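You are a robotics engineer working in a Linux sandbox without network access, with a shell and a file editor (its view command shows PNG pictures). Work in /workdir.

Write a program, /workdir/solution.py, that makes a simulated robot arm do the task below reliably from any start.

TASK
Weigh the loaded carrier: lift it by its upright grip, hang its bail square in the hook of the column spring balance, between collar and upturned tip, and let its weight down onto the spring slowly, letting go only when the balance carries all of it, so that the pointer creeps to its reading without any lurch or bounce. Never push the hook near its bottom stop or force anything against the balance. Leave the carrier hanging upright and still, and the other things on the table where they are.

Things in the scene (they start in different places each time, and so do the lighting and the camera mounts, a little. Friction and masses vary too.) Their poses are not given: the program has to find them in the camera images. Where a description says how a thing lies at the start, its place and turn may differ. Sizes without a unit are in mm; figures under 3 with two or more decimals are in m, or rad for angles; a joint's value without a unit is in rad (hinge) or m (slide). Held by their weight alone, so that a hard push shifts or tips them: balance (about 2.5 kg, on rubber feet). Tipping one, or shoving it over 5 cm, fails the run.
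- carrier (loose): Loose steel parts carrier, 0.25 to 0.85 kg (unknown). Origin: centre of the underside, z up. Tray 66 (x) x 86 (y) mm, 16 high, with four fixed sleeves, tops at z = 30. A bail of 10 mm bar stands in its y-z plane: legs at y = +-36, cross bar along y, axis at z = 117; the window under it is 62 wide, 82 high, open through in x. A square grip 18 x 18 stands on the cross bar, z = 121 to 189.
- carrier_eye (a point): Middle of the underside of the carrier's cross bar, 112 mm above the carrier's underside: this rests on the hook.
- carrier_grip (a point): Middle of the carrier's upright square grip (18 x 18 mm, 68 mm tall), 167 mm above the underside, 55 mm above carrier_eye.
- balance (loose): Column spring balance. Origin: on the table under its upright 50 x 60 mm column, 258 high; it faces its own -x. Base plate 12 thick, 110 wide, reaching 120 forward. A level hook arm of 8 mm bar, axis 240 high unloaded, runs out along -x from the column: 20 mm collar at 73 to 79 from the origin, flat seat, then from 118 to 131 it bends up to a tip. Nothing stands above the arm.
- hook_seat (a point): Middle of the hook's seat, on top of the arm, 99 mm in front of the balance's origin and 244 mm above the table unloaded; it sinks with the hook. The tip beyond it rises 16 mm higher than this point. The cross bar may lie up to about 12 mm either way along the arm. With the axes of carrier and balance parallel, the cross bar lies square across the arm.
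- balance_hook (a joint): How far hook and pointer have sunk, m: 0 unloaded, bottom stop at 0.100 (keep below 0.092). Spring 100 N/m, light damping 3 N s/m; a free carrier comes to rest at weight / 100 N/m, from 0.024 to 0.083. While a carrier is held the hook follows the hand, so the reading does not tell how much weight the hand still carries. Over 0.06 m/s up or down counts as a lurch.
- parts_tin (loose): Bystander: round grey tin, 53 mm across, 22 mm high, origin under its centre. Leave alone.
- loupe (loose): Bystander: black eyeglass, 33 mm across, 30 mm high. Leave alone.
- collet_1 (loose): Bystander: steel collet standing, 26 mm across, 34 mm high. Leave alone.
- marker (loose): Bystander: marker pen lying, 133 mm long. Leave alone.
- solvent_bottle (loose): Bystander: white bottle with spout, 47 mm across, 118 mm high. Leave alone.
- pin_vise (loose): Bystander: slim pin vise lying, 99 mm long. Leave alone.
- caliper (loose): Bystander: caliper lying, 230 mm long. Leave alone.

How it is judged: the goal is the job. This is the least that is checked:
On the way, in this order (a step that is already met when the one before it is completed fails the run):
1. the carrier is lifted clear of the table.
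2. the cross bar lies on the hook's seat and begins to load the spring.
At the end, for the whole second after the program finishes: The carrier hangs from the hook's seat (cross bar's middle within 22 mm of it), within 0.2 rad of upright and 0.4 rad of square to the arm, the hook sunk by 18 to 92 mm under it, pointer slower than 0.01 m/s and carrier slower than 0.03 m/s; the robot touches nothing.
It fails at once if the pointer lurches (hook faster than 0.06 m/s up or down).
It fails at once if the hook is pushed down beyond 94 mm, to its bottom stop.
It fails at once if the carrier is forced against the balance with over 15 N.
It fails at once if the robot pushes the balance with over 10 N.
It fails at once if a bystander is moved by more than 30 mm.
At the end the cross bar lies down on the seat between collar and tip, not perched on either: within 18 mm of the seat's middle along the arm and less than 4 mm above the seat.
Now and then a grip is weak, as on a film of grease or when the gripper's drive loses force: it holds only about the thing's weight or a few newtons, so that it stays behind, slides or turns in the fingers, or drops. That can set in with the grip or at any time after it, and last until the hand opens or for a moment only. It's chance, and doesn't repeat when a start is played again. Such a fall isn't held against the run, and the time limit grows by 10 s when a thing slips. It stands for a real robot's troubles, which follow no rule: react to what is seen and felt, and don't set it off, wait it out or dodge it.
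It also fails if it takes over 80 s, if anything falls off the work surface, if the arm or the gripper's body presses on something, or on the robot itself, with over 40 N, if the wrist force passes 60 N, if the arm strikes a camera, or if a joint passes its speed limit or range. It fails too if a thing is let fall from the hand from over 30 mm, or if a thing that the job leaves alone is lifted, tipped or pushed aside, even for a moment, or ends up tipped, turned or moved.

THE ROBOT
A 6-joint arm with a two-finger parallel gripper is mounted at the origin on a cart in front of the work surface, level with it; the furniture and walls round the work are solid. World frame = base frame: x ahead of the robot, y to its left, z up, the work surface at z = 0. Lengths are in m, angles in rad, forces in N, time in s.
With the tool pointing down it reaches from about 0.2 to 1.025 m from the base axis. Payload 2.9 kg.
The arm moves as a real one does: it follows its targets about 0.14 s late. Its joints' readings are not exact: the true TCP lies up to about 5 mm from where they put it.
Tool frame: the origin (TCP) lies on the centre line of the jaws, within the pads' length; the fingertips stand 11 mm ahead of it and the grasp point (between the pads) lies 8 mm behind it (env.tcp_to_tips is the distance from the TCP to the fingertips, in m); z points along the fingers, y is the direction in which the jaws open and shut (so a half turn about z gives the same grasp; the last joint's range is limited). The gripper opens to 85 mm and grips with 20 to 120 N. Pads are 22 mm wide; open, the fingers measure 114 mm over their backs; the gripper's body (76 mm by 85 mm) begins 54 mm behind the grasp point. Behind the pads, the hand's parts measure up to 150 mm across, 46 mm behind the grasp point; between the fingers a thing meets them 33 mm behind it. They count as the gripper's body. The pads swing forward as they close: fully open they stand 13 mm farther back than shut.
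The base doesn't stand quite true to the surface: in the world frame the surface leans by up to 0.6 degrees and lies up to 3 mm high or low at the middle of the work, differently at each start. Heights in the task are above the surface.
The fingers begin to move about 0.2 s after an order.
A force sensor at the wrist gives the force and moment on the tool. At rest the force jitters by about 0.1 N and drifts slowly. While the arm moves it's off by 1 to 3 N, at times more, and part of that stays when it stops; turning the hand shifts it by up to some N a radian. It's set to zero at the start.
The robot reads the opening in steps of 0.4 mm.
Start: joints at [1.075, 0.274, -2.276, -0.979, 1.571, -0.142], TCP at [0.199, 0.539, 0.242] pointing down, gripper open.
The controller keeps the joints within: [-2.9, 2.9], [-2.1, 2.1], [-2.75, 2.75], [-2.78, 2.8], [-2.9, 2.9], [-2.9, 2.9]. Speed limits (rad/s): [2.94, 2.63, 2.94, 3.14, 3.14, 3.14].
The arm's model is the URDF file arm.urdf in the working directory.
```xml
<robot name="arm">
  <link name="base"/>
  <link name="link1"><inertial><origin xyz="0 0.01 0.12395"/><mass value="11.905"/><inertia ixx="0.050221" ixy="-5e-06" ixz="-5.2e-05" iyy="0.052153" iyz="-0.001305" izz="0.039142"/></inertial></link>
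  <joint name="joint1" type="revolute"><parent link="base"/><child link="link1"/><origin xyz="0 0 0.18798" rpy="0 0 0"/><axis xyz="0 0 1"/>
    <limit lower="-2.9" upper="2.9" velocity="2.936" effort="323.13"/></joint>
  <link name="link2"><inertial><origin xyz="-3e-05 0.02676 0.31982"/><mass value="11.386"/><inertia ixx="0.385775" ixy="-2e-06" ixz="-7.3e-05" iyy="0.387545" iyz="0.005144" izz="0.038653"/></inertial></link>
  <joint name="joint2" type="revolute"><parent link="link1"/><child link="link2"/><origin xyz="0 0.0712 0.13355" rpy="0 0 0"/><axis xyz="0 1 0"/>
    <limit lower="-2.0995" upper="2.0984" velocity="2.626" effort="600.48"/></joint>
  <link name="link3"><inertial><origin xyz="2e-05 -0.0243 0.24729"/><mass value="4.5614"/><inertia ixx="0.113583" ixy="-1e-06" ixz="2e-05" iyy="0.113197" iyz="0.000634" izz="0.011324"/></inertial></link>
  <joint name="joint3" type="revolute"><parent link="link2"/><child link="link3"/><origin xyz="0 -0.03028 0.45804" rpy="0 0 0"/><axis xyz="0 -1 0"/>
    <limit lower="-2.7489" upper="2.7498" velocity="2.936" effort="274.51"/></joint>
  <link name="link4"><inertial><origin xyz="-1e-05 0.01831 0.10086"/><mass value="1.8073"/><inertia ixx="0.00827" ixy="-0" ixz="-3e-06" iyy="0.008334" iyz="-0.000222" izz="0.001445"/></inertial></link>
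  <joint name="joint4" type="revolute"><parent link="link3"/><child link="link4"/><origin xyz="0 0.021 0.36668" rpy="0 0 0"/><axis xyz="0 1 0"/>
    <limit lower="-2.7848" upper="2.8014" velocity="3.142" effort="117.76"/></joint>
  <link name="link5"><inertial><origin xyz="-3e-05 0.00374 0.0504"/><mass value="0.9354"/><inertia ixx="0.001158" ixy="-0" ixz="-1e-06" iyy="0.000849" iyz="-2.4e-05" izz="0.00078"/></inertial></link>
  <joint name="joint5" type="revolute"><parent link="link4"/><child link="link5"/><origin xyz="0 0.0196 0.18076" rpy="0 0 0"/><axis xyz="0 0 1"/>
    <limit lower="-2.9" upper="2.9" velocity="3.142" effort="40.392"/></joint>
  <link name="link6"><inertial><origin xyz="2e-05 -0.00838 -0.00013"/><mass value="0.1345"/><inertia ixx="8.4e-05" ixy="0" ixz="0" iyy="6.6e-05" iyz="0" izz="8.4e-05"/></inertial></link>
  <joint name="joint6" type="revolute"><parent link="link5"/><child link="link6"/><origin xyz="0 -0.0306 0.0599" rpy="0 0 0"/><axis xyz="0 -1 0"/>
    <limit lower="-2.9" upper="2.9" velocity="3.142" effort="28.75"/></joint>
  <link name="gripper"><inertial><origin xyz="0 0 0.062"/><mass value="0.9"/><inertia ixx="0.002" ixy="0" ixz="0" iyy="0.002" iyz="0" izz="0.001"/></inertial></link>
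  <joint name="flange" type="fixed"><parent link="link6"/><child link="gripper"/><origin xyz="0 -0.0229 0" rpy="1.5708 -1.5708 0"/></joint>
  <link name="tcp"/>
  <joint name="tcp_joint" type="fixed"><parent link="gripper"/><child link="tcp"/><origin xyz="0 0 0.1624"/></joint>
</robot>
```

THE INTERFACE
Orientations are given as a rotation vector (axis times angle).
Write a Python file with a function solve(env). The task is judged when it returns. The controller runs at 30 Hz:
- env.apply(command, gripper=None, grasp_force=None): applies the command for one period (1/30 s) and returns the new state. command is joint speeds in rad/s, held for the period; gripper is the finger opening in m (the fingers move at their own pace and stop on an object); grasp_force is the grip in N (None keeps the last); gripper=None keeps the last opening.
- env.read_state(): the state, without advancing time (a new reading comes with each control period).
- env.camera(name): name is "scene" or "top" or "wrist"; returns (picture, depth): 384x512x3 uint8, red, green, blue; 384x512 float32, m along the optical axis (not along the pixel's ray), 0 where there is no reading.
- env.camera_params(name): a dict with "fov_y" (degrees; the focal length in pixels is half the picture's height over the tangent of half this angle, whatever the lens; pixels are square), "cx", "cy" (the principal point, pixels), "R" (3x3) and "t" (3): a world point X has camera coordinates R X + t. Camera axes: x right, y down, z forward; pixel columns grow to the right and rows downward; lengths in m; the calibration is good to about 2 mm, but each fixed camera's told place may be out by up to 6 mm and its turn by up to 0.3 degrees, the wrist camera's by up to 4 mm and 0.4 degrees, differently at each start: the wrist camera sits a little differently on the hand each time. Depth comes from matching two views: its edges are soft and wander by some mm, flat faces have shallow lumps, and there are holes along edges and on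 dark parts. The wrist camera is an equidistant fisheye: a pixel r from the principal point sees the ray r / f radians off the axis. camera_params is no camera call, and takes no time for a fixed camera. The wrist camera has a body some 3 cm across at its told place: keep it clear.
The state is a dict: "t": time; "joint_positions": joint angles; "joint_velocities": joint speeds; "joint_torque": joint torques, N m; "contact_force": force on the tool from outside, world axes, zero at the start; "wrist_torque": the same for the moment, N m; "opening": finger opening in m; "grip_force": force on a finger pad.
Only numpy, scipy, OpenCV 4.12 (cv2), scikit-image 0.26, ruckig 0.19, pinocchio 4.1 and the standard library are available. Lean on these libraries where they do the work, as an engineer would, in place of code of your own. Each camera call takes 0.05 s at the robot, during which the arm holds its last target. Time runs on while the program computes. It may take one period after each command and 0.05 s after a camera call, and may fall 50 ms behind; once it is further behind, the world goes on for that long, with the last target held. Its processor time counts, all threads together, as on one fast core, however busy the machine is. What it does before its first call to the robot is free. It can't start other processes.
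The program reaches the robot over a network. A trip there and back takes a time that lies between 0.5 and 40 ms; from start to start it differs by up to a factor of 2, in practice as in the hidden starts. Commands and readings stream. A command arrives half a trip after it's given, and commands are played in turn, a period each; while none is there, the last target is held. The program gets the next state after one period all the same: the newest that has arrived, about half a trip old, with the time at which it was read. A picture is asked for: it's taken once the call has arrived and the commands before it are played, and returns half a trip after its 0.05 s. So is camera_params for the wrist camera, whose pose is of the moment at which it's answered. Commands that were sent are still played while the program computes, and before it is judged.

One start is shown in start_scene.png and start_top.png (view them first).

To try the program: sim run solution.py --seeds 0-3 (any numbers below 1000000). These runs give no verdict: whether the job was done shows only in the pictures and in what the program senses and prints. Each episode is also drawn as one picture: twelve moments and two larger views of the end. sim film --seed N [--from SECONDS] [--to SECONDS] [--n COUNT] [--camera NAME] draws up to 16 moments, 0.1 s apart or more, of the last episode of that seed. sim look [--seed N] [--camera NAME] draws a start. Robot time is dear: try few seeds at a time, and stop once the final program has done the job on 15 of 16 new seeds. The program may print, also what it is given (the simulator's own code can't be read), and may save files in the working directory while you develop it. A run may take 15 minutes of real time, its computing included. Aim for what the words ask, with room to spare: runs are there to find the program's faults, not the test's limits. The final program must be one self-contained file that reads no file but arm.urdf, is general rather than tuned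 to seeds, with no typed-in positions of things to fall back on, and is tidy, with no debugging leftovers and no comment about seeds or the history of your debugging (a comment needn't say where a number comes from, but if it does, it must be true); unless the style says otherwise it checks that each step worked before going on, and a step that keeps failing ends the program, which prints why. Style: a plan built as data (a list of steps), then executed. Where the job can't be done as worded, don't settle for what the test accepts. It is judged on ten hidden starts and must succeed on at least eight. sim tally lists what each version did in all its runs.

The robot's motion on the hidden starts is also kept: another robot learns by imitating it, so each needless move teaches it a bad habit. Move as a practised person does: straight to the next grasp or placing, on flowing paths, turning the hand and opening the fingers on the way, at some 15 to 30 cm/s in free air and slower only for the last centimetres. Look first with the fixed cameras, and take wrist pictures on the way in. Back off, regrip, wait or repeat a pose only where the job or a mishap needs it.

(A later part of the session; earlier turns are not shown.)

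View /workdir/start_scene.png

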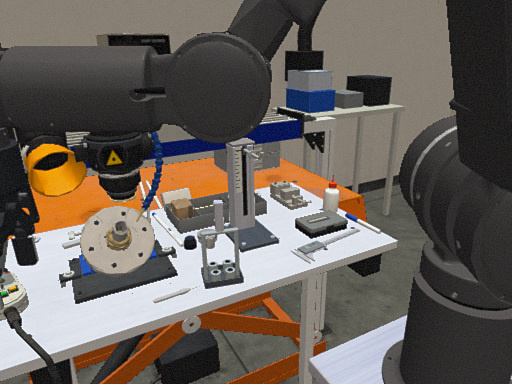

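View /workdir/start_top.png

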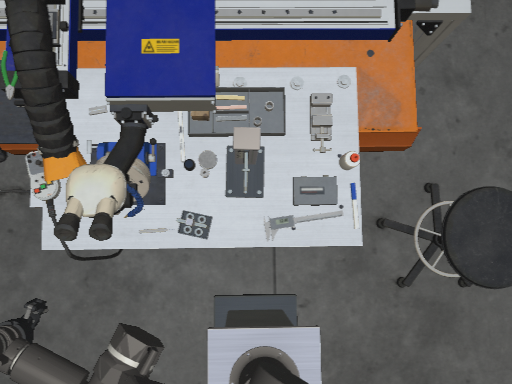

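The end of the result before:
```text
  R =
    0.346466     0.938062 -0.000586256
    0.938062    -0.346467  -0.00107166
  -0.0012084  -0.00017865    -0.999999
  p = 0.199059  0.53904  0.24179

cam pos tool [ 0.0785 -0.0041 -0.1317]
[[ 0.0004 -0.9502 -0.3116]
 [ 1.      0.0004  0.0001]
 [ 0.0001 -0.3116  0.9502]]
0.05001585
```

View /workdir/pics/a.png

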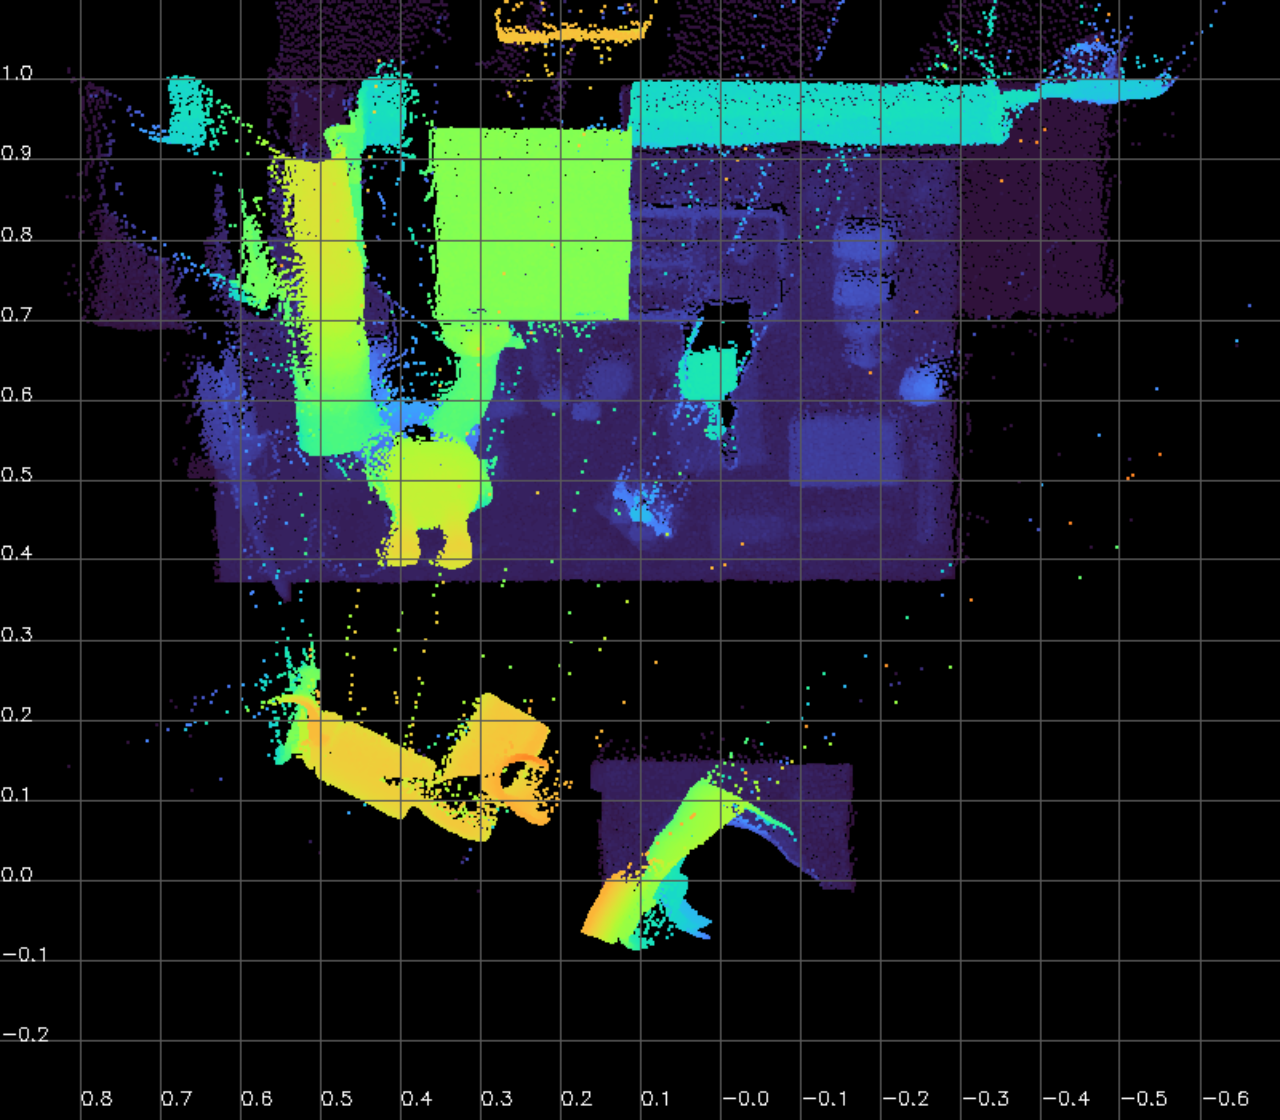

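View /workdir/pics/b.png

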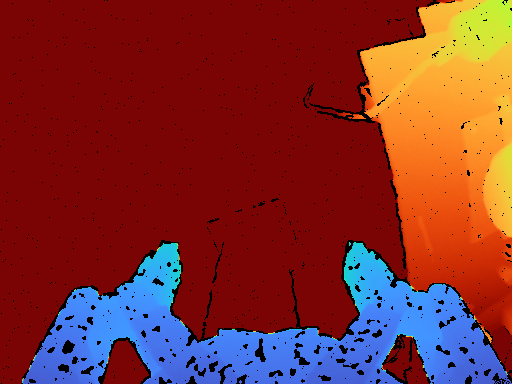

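```bash
cd /workdir; cat > dev/v3.py <<'E'
import cv2,numpy as np,pickle,glob
np.set_printoptions(precision=3,suppress=True)
def cloud(dep,p):
    f=192/np.tan(np.radians(p['fov_y'])/2)
    v,u=np.mgrid[:384,:512]
    P=np.stack([(u-p['cx'])/f*dep,(v-p['cy'])/f*dep,dep],-1)
    return (P-p['t'])@p['R']
A=np.zeros((700,1500,3),'u1')
for fn in sorted(glob.glob('data/cap*')):
  d=pickle.load(open(fn,'rb'))
  for c in('top','scene'):
    (im,dep),p=d[c];W=cloud(dep,p)
    k=(dep>0)&(W[...,0]>.3)&(W[...,0]<.68)&(W[...,1]>.15)&(W[...,1]<.7)&(W[...,2]>0)&(W[...,2]<.69)
    P=W[k];C=np.clip(im[k][:,::-1].astype(int)+50,0,255)
    A[(699-P[:,2]*1000).astype(int),(P[:,0]*1000).astype(int)]=C
    A[(699-P[:,2]*1000).astype(int),800+(P[:,1]*1000).astype(int)]=C
  (im,dep),p=d['top'];W=cloud(dep,p)
  k=(dep>0)&(W[...,0]>.38)&(W[...,0]<.55)&(abs(W[...,1]-.05)<.2)&(abs(W[...,2]-.185)<.012);print(np.median(W[k],0),k.sum())
  k=(dep>0)&(W[...,0]>.38)&(W[...,0]<.68)&(abs(W[...,1]-.0)<.2)&(abs(W[...,2]-.26)<.012);print('  ',np.median(W[k],0),k.sum())
for i in range(15): cv2.line(A,(i*100,0),(i*100,700),(0,90,0));cv2.line(A,(0,i*100),(1500,i*100),(0,90,0))
cv2.imwrite('pics/a.png',A)
E
python3 dev/v3.py
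```

View /workdir/pics/a.png

```text
[0.457 0.094 0.176] 18
   [0.634 0.01  0.256] 478
[0.464 0.18  0.184] 28
   [0.615 0.003 0.253] 410
[0.476 0.184 0.186] 25
   [ 0.626 -0.007  0.261] 451
[0.484 0.163 0.188] 33
   [ 0.637 -0.01   0.264] 493
[0.467 0.159 0.185] 27
   [ 0.635 -0.007  0.256] 508
[0.44  0.19  0.189] 32
   [ 0.631 -0.014  0.26 ] 484
```

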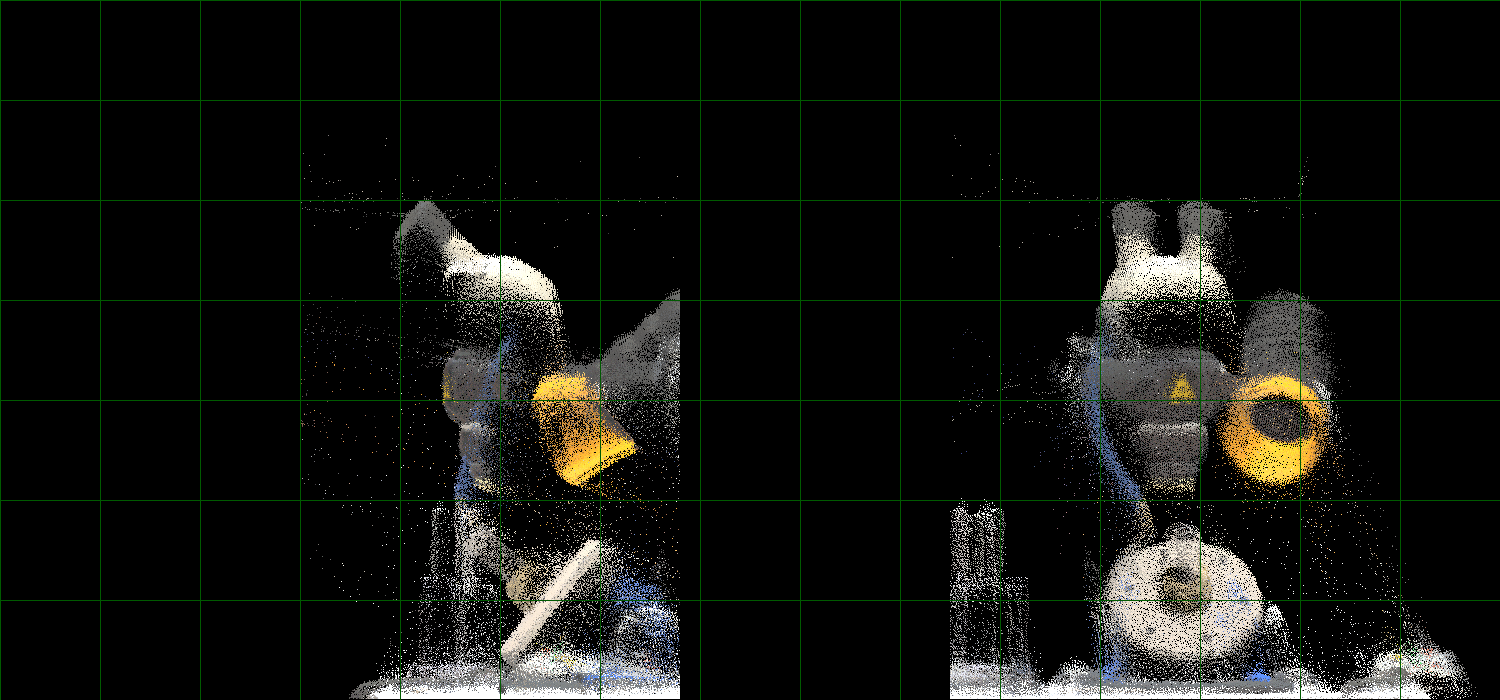

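```bash
cd /workdir; cat > dev/base.py <<'E'
import numpy as np, cv2, pinocchio as pin, pickle, os, time
from scipy import ndimage
DT=1/30
def rz(a):
    c,s=np.cos(a),np.sin(a); return np.array([[c,-s,0],[s,c,0],[0,0,1.]])
DOWN=np.diag([1.,-1,-1])
M=pin.buildModelFromUrdf('arm.urdf');D=M.createData();TCP=M.getFrameId('tcp')
def fk(q):
    pin.framesForwardKinematics(M,D,q);T=D.oMf[TCP];return T.translation.copy(),T.rotation.copy()
def ik(p,R,q):
    q=q.copy()
    for _ in range(20):
        p0,R0=fk(q);e=np.r_[p-p0,pin.log3(R@R0.T)]
        if np.abs(e).max()<1e-6:break
        q+=np.linalg.solve(pin.computeFrameJacobian(M,D,q,TCP,pin.LOCAL_WORLD_ALIGNED),e)
    return q
def rays(p,fish):
    f=192/np.tan(np.radians(p['fov_y'])/2)
    v,u=np.mgrid[:384,:512];x=(u-p['cx'])/f;y=(v-p['cy'])/f
    if fish:
        r=np.hypot(x,y)+1e-9;k=np.tan(r)/r;x=x*k;y=y*k
    return np.stack([x,y,np.ones_like(x)],-1)
def cloud(dep,p,fish=False):
    return (rays(p,fish)*dep[...,None]-p['t'])@p['R']
def plane(P):
    P=P[(abs(P[:,2])<.03)&(P[:,0]>.3)][::5]
    A=np.c_[P[:,:2],np.ones(len(P))];c=np.array([0,0,np.median(P[:,2])])
    for tol in(.012,.008,.005,.004,.004):
        k=abs(A@c-P[:,2])<tol;c=np.linalg.lstsq(A[k],P[k,2],rcond=None)[0]
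    return c
def coarse(dep,p):
    W=cloud(dep,p);c=plane(W[dep>0]);H=W[...,2]-W[...,:2]@c[:2]-c[2];H[dep==0]=-1
    out={}
    lab,n=ndimage.label(H>.085,np.ones((3,3)))
    for i in range(1,n+1):
        k=lab==i
        if not 25<k.sum()<1500: continue
        h=np.percentile(H[k],95);P=W[k]
        if abs(h-.185)<.02:
            g=np.median(P[H[k]>.165],0);Q=P[:,:2]-P[:,:2].mean(0);v=np.linalg.svd(Q,full_matrices=False)[2][0]
            out['c']=(g[:2],(np.arctan2(v[1],v[0]))%np.pi-np.pi/2)
        if abs(h-.26)<.015:
            T=P[H[k]>.25][:,:2].astype('f4');r=cv2.minAreaRect(T*1000)
            out['b']=(np.median(T,0),(np.radians(r[2])+np.pi/4)%(np.pi/2)-np.pi/4)
    return c,out
class Rec:
    def __init__(s,env): s.env=env;s.log=[];s.pics=[];s.tag='';s.st=env.read_state();s.q=s.st['joint_positions'].copy();s.p,R=fk(s.q);s.yaw=np.arctan2(R[1,0],R[0,0])
    def step(s,p,yaw,**k):
        q=ik(p,rz(yaw)@DOWN,s.q);s.st=s.env.apply((q-s.q)/DT,**k);s.q=q;s.p=np.array(p);s.yaw=yaw;s.log.append((s.tag,s.st,q))
    def wait(s,T,**k):
        for _ in range(int(T*30)): s.step(s.p,s.yaw,**k)
    def move(s,p,yaw,T,via=None,**k):
        p0,y0=s.p,s.yaw;p=np.array(p);n=int(T*30);via=(p0+p)/2 if via is None else np.array(via)
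        for i in range(1,n+1):
            t=i/n;u=t**3*(10-15*t+6*t*t);s.step((1-u)**2*p0+2*u*(1-u)*via+u*u*p,y0+(yaw-y0)*u,**k)
    def lin(s,dz,v):
        n=int(abs(dz)/v*30)+8;w=np.minimum(np.minimum(np.arange(1,n+1),np.arange(n,0,-1)),8.);w*=dz/w.sum()
        for d in w: s.step(s.p+[0,0,d],s.yaw)
    def pic(s,c='wrist'):
        im=s.env.camera(c);s.pics.append((s.tag,c,im,s.env.camera_params(c),s.env.read_state()));return im,s.pics[-1][3]
    def save(s,n): pickle.dump((s.log,s.pics),open('data/%s_%d.pkl'%(n,os.getpid()),'wb'));print('saved',n,os.getpid())
E
cat > dev/t.py <<'E'
exec(open('dev/base.py').read())
import glob
for fn in sorted(glob.glob('data/cap*')):
    d=pickle.load(open(fn,'rb'));print(coarse(d['top'][0][1],d['top'][1]));(im,dep),p=d['scene'];W=cloud(dep,p);print(plane(W[(dep>0)&(W[...,0]<.7)]))
E
python3 dev/t.py
cat > dev/e1.py <<'E'
exec(open('dev/base.py').read())
def solve(env):
    r=Rec(env);(im,dep),p=r.pic('top');r.pic('scene');r.pic();c,o=coarse(dep,p);print(o)
    g,cy=o['c'];b,by=o['b']
    if cy>.7: cy-=np.pi
    r.tag='rest0';r.wait(1)
    r.tag='go';r.move([*g,.26],cy,3.2,via=[.2,.16,.28],gripper=.05)
    r.tag='hover';r.wait(1);r.pic()
    r.tag='down';r.move([*g,.215],cy,.8);r.tag='h2';r.wait(1);r.pic()
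    P=cloud(r.pics[-1][2][1],r.pics[-1][3],True);k=(np.hypot(*(P[...,:2]-g).T).T<.025)&(abs(P[...,2]-.186)<.008);g=np.median(P[k],0)[:2];print(g)
    r.tag='down';r.move([*g,.163],cy,1);r.tag='pre';r.wait(1);r.pic()
    r.tag='close';r.wait(1.5,gripper=0,grasp_force=60);r.pic()
    r.tag='lift';r.lin(.01,.02);r.tag='held';r.wait(1.5);r.pic()
    for v,d in((.01,.02),(.03,.06),(.03,-.06),(.1,.06),(.015,-.05)):
        r.tag='lin %g %g'%(v,d);r.lin(d,v);r.tag='rest';r.wait(1.2)
    ax=rz(by)[:2,0]
    r.tag='carry';r.move([*(b-ax*.175),.33],by,2,via=[*g,.33]);r.tag='front';r.wait(1.2);r.pic()
    r.tag='in';r.move([*(b-ax*.099),.325],by,1.2);r.tag='over';r.wait(1.2);r.pic();r.pic('scene');r.pic('top')
    r.tag='load';r.lin(-.055,.015);r.tag='loaded';r.wait(2);r.pic()
    r.tag='unload';r.lin(.055,.03);r.tag='rest';r.wait(1.5)
    r.tag='load';r.lin(-.055,.03);r.tag='loaded';r.wait(2);r.pic()
    r.save('e1')
E
sim run dev/e1.py --seeds 0-1
```

```text
(array([ 0.00900351, -0.00164321, -0.00851557]), {'b': (array([0.63421464, 0.01000542], dtype=float32), np.float64(0.12757588576683088)), 'c': (array([0.45744889, 0.09554546]), np.float64(-0.7473194678490738))})
[ 0.01316483  0.00023402 -0.00986577]
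(array([-0.00596157,  0.00302031, -0.00155415]), {'b': (array([0.614593  , 0.00336635], dtype=float32), np.float64(0.055081611549134046)), 'c': (array([0.46155811, 0.18195485]), np.float64(0.25701760183844913))})
[-0.00257817  0.00157267 -0.0049082 ]
(array([7.09387089e-03, 6.68443515e-03, 4.80727265e-05]), {'b': (array([ 0.62659645, -0.00736808], dtype=float32), np.float64(-0.2250431042241483)), 'c': (array([0.47565197, 0.18486989]), np.float64(-0.44903165324022565))})
[ 0.00958601  0.01122184 -0.01305964]
(array([4.24983673e-05, 4.51355058e-03, 5.33431065e-03]), {'b': (array([ 0.63705534, -0.01037063], dtype=float32), np.float64(-0.2570396531409056)), 'c': (array([0.48359483, 0.16234135]), np.float64(0.3426805620411315))})
[-0.0013483   0.0092698  -0.00115508]
(array([-0.00438761, -0.00193514,  0.00025687]), {'b': (array([ 0.63483846, -0.0065844 ], dtype=float32), np.float64(0.12391423068267526)), 'c': (array([0.46499724, 0.15933492]), np.float64(1.4325222975147853))})
[-0.00507754 -0.0036518   0.00620417]
(array([0.00153415, 0.00793185, 0.00281725]), {'b': (array([ 0.6308924, -0.0135653], dtype=float32), np.float64(0.09175413038547375)), 'c': (array([0.44025532, 0.19029647]), np.float64(0.526338386769448))})
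[ 0.00147634  0.00533874 -0.00133013]
seed 0: ran (51.77 s)
  peaks (forces smoothed over 0.04 s; joint_speed as a share of its limit): {'wrist_N': 15.38, 'joint_speed': 0.26}
  printed:
    {'b': (array([ 0.63597447, -0.01009604], dtype=float32), np.float64(-0.24504810454255121)), 'c': (array([0.48344162, 0.16249965]), np.float64(0.36957346178518447))}
    [0.48092417 0.16233064]
    saved e1 1216
seed 1: ran (51.88 s)
  peaks (forces smoothed over 0.04 s; joint_speed as a share of its limit): {'wrist_N': 15.7, 'joint_speed': 0.25}
  printed:
    {'b': (array([0.61638397, 0.00315577], dtype=float32), np.float64(0.15571531189779886)), 'c': (array([0.46357406, 0.1815248 ]), np.float64(0.26753991656688525))}
    [0.46531992 0.17728707]
    saved e1 1217
seed 0 drawn, picture: /workdir/pics/film_8_0.png
seed 1 drawn, picture: /workdir/pics/film_8_1.png
2 run
```

View /workdir/pics/film_8_0.png

```bash
cd /workdir; python3 -c "import matplotlib" ; cat > dev/plot.py <<'E'
import cv2,numpy as np
def plot(t,series,names,marks=(),W=1800,H=260):
    out=[]
    for ys,nm in zip(series,names):
        ys=np.array(ys).reshape(len(t),-1);A=np.full((H,W,3),255,'u1');lo,hi=ys.min(),ys.max();hi+=1e-9
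        X=((t-t[0])/(t[-1]-t[0])*(W-70)+60).astype(int);Y=lambda y:(H-15-(y-lo)/(hi-lo)*(H-30)).astype(int)
        st=10**np.floor(np.log10((hi-lo)/2));st*=2 if (hi-lo)/st>12 else 1
        for g in np.arange(np.ceil(lo/st)*st,hi,st): y=int(Y(np.array(g)));cv2.line(A,(50,y),(W,y),(220,220,220));cv2.putText(A,'%.3g'%g,(0,y+4),0,.4,(0,0,0))
        for n,(i,s) in enumerate(marks): cv2.line(A,(X[i],0),(X[i],H),(200,200,200));cv2.putText(A,s,(X[i],10+10*(n%3)),0,.35,(0,0,0))
        for j in range(ys.shape[1]): cv2.polylines(A,[np.c_[X,Y(ys[:,j])].astype('i4')],False,[(0,0,220),(0,160,0),(220,0,0),(0,0,0),(200,0,200),(0,180,180)][j])
        cv2.putText(A,nm,(60,H-3),0,.45,(0,0,0));out.append(A)
    return np.vstack(out)
E
cat > dev/t.py <<'E'
exec(open('dev/base.py').read());exec(open('dev/plot.py').read())
import glob
O=[];I=[]
for fn in sorted(glob.glob('data/e1*')):
    log,pics=pickle.load(open(fn,'rb'))
    t=np.array([l[1]['t'] for l in log]);F=np.array([l[1]['contact_force'] for l in log]);P=np.array([fk(l[1]['joint_positions'])[0] for l in log]);C=np.array([fk(l[2])[0] for l in log])
    m=[(i,log[i][0]) for i in range(len(log)) if i==0 or log[i][0]!=log[i-1][0]]
    O.append(plot(t,[F],['F'],m,H=500));O.append(plot(t,[np.c_[P[:,2],C[:,2]]],['z'],m,H=150))
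    for (i,s),(j,_) in zip(m,m[1:]+[(len(log),'')]): print('%-16s'%s,np.round(F[j-15:j].mean(0),2),np.round(np.mean([l[1]['wrist_torque'] for l in log[j-15:j]],0),3),np.round((P-C)[j-1]*1000,2),round(log[j-1][1]['opening'],4),round(log[j-1][1]['grip_force'],1))
    w=[p for p in pics if p[1]=='wrist'];
    def dv(dep):
        h=cv2.applyColorMap(np.clip(dep/.45*255,0,255).astype('u1'),cv2.COLORMAP_TURBO);h[dep==0]=0;return h
    w=[w[i] for i in (1,3,5,6,7,8)]
    cv2.imwrite('pics/w%d.png'%len(I),np.vstack([np.hstack([x for p in w[i:i+2] for x in (p[2][0][...,::-1],dv(p[2][1]))]) for i in(0,2,4)]));I.append(0)
cv2.imwrite('pics/a.png',np.vstack(O))
E
python3 dev/t.py
```

View /workdir/pics/a.png

View /workdir/pics/w0.png

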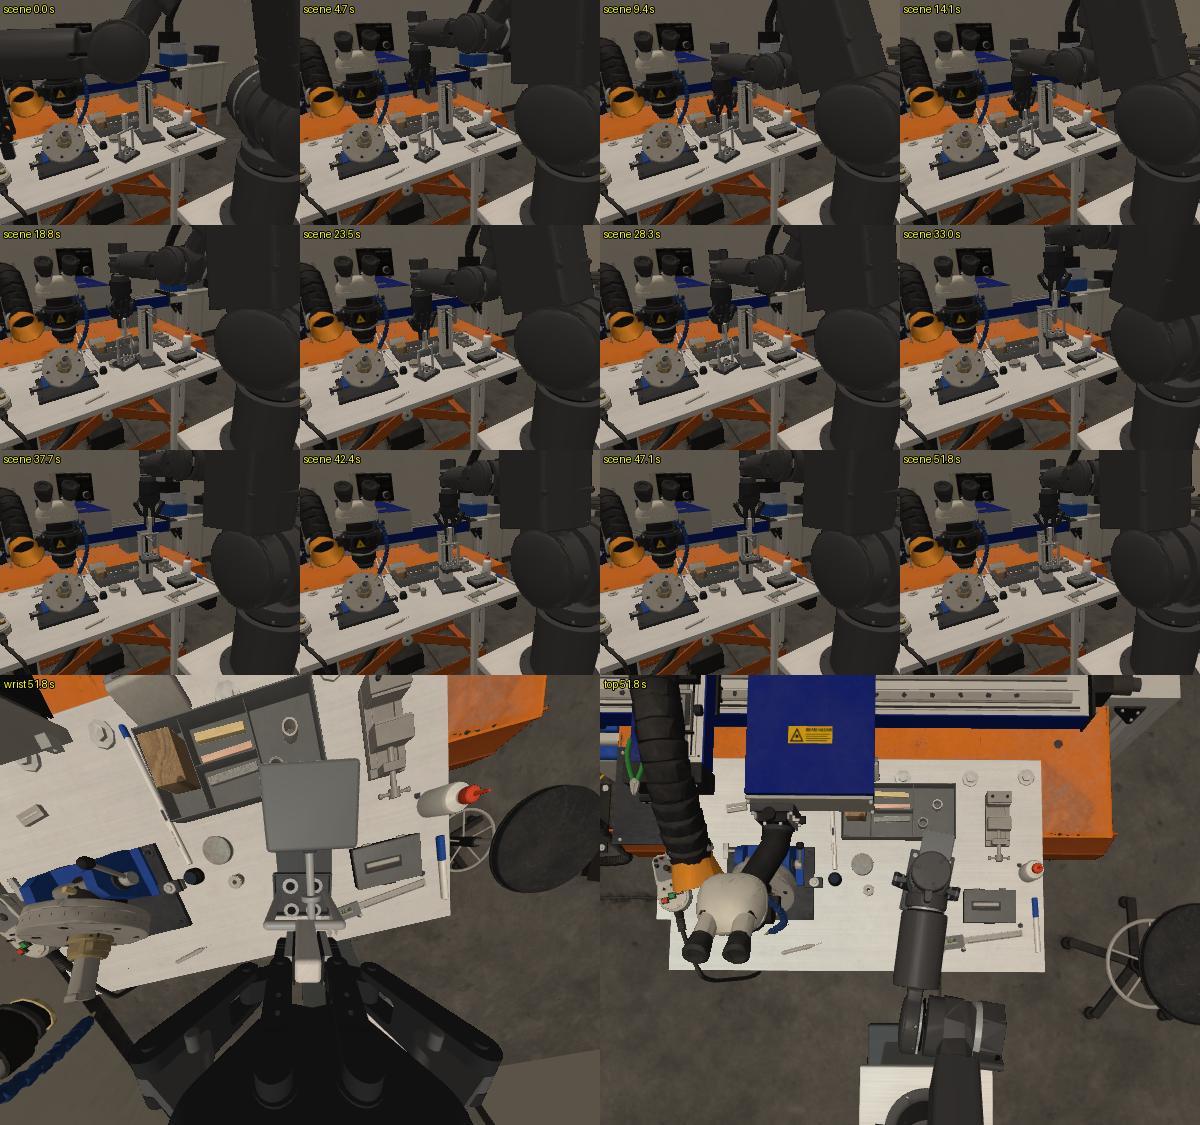

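```text
rest0            [ 0.05  0.07 -0.21] [-0.    -0.002 -0.004] [0.28 0.52 0.66] 0.0856 0.0
go               [ 0.59 -0.34 -0.15] [-0.01  -0.029 -0.005] [-0.83  0.13  0.81] 0.0501 0.0
hover            [ 0.28 -0.31 -0.2 ] [-0.009 -0.006 -0.006] [0.41 0.07 0.55] 0.0501 0.0
down             [ 0.5  -0.27  0.3 ] [-0.001 -0.017 -0.   ] [1.57 0.26 2.49] 0.0501 0.0
h2               [ 0.25  0.01 -0.06] [ 0.002 -0.009 -0.004] [ 0.25  0.05 -0.19] 0.0501 0.0
down             [ 0.16 -0.25 -0.03] [-0.003 -0.008 -0.006] [-0.09 -0.26  1.58] 0.0501 0.0
pre              [ 0.44 -0.25 -0.06] [-0.008 -0.011 -0.005] [ 0.69 -0.13  0.82] 0.0501 0.0
close            [ 1.28 -0.74  1.55] [-0.009 -0.185 -0.019] [ 0.15 -0.22 -0.12] 0.0174 61.8
lift             [ 1.47 -0.55  2.15] [ 0.008 -0.292 -0.005] [-2.73 -0.69 -3.5 ] 0.0174 61.2
held             [ 0.49 -0.19 -3.31] [-0.001 -0.017 -0.005] [0.28 0.26 0.24] 0.0174 61.2
lin 0.01 0.02    [ 0.52 -0.41 -3.32] [-0.012 -0.012 -0.004] [ 0.36  0.31 -0.04] 0.0174 61.3
rest             [ 0.5   0.08 -3.4 ] [ 0.003 -0.016 -0.005] [0.31 0.3  0.45] 0.0174 61.3
lin 0.03 0.06    [ 0.46 -0.22 -3.28] [-0.009 -0.015 -0.005] [ 0.59 -0.11 -0.89] 0.0174 61.2
rest             [ 0.48 -0.05 -3.37] [ 0.002 -0.015 -0.007] [ 0.4  -0.14  0.55] 0.0174 61.2
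lin 0.03 -0.06   [ 0.35 -0.02 -3.19] [ 0.    -0.021 -0.003] [0.12 0.23 1.71] 0.0174 61.3
rest             [ 0.57 -0.07 -3.12] [ 0.002 -0.023 -0.005] [0.3  0.27 0.26] 0.0174 61.3
lin 0.1 0.06     [ 0.2  -0.2  -2.86] [-0.001 -0.021 -0.004] [-2.39 -0.17 -8.16] 0.0174 61.2
rest             [ 0.36 -0.23 -3.21] [-0.002 -0.012  0.003] [0.24 0.26 0.38] 0.0174 61.2
lin 0.015 -0.05  [ 0.46 -0.27 -3.13] [-0.007 -0.018 -0.003] [ 0.35 -0.16  1.07] 0.0174 61.3
rest             [ 0.41  0.03 -3.33] [ 0.005 -0.013 -0.003] [ 0.44 -0.15  0.34] 0.0174 61.3
carry            [ 0.67 -0.97 -2.95] [-0.059 -0.018 -0.006] [1.58 1.49 1.47] 0.0174 61.3
front            [ 0.54 -0.54 -3.13] [-0.014 -0.012 -0.008] [-0.06 -0.15  0.05] 0.0174 61.3
in               [ 0.86 -0.54 -3.17] [-0.028 -0.053 -0.008] [-1.29  0.33  0.23] 0.0174 61.3
over             [ 0.5  -0.79 -2.82] [-0.021 -0.011 -0.011] [ 0.58 -0.03  1.15] 0.0174 61.3
load             [ 0.32 -0.29 -1.07] [ 0.027  0.055 -0.01 ] [ 0.31 -0.38  1.21] 0.0174 61.3
loaded           [ 0.61 -0.95 -0.86] [-0.144 -0.013 -0.003] [0.37 0.12 0.45] 0.0174 61.6
unload           [ 0.48 -0.57 -3.37] [-0.02  -0.012 -0.006] [ 0.44  0.11 -0.88] 0.0174 61.4
rest             [ 0.72 -0.85 -3.39] [-0.027 -0.017 -0.01 ] [0.25 0.14 0.55] 0.0174 61.4
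load             [ 0.59 -0.45 -1.55] [ 0.009  0.027 -0.008] [0.26 0.14 1.94] 0.0174 61.4
loaded           [ 0.86 -0.03 -0.68] [ 0.083 -0.013 -0.012] [ 0.41 -0.36  0.43] 0.0174 61.4
rest0            [-0.07  0.02 -0.04] [-0.004 -0.    -0.   ] [0.28 0.53 0.67] 0.0856 0.0
go               [-0.23  0.25 -0.2 ] [-0.001 -0.009 -0.001] [-1.16 -0.01  0.44] 0.0501 0.0
hover            [-0.48  0.    0.09] [-0.002  0.003 -0.003] [0.36 0.07 0.47] 0.0501 0.0
down             [-0.52  0.14  0.21] [0.002 0.002 0.007] [2.34 0.49 3.71] 0.0501 0.0
h2               [-0.06  0.26  0.08] [-0.001  0.001  0.002] [ 0.27  0.06 -0.15] 0.0501 0.0
down             [-0.59  0.39  0.01] [0.    0.005 0.002] [-0.24 -0.02  1.85] 0.0501 0.0
pre              [-0.58  0.18  0.19] [-0.001  0.007  0.003] [0.63 0.07 0.84] 0.0501 0.0
close            [-0.58 -1.96  4.57] [-0.238  0.08   0.01 ] [-0.14 -0.11 -0.26] 0.0174 61.7
lift             [ 0.32 -0.95  0.28] [-0.05  -0.195 -0.013] [-2.56 -0.59 -3.38] 0.0174 60.5
held             [-0.54  0.03 -5.51] [ 0.003  0.01  -0.004] [0.38 0.01 0.26] 0.0174 60.5
lin 0.01 0.02    [-0.44 -0.01 -6.17] [0.004 0.017 0.   ] [ 0.46  0.03 -0.1 ] 0.0174 60.5
rest             [-0.91  0.02 -6.07] [0.003 0.019 0.   ] [0.41 0.01 0.45] 0.0174 60.5
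lin 0.03 0.06    [-0.46 -0.14 -5.94] [ 0.002  0.022 -0.005] [ 0.54  0.04 -1.07] 0.0174 60.5
rest             [-0.23 -0.14 -6.08] [ 0.003  0.017 -0.002] [0.35 0.   0.54] 0.0174 60.5
lin 0.03 -0.06   [-0.26  0.02 -5.64] [0.007 0.016 0.003] [ 0.22 -0.02  1.89] 0.0174 60.5
rest             [-0.33  0.34 -5.52] [0.004 0.01  0.006] [0.39 0.01 0.25] 0.0174 60.5
lin 0.1 0.06     [-0.09  0.04 -6.14] [ 0.008 -0.005  0.004] [-2.46 -0.56 -8.9 ] 0.0174 60.5
rest             [-0.23  0.33 -5.97] [0.003 0.01  0.004] [0.37 0.01 0.72] 0.0174 60.5
lin 0.015 -0.05  [-0.38  0.23 -5.82] [-0.002  0.012  0.001] [0.18 0.33 1.16] 0.0174 60.4
rest             [-0.41  0.04 -5.74] [0.003 0.011 0.002] [ 0.43 -0.08  0.33] 0.0174 60.4
carry            [-0.53 -0.4  -5.74] [-0.098  0.017  0.001] [1.65 2.25 1.31] 0.0174 60.5
front            [-0.73  0.01 -5.8 ] [ 0.007  0.015 -0.003] [ 0.39 -0.18  0.62] 0.0174 60.5
in               [-0.26 -0.46 -5.87] [ 0.016 -0.043  0.001] [-1.51 -0.32  0.23] 0.0174 60.5
over             [-0.74 -0.05 -5.52] [-0.001  0.009  0.005] [ 0.58 -0.19  1.  ] 0.0174 60.5
load             [-0.89  0.16 -3.65] [0.013 0.103 0.003] [0.31 0.25 1.29] 0.0174 60.6
loaded           [-0.41  0.63 -3.26] [0.122 0.047 0.003] [ 0.41 -0.    0.45] 0.0174 60.8
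unload           [-0.35 -0.06 -5.94] [0.003 0.017 0.001] [ 0.42 -0.3  -1.06] 0.0174 60.7
rest             [-0.57 -0.21 -5.68] [ 0.003  0.013 -0.003] [ 0.24 -0.26  0.54] 0.0174 60.7
load             [-0.59 -0.18 -3.9 ] [-0.007  0.071  0.005] [0.27 0.03 2.11] 0.0174 60.7
loaded           [-1.13 -0.1  -3.17] [-0.003  0.143 -0.002] [0.39 0.1  0.42] 0.0174 60.7
Traceback (most recent call last):
  File "<string>", line 1, in <module>
    import matplotlib
ModuleNotFoundError: No module named 'matplotlib'
```

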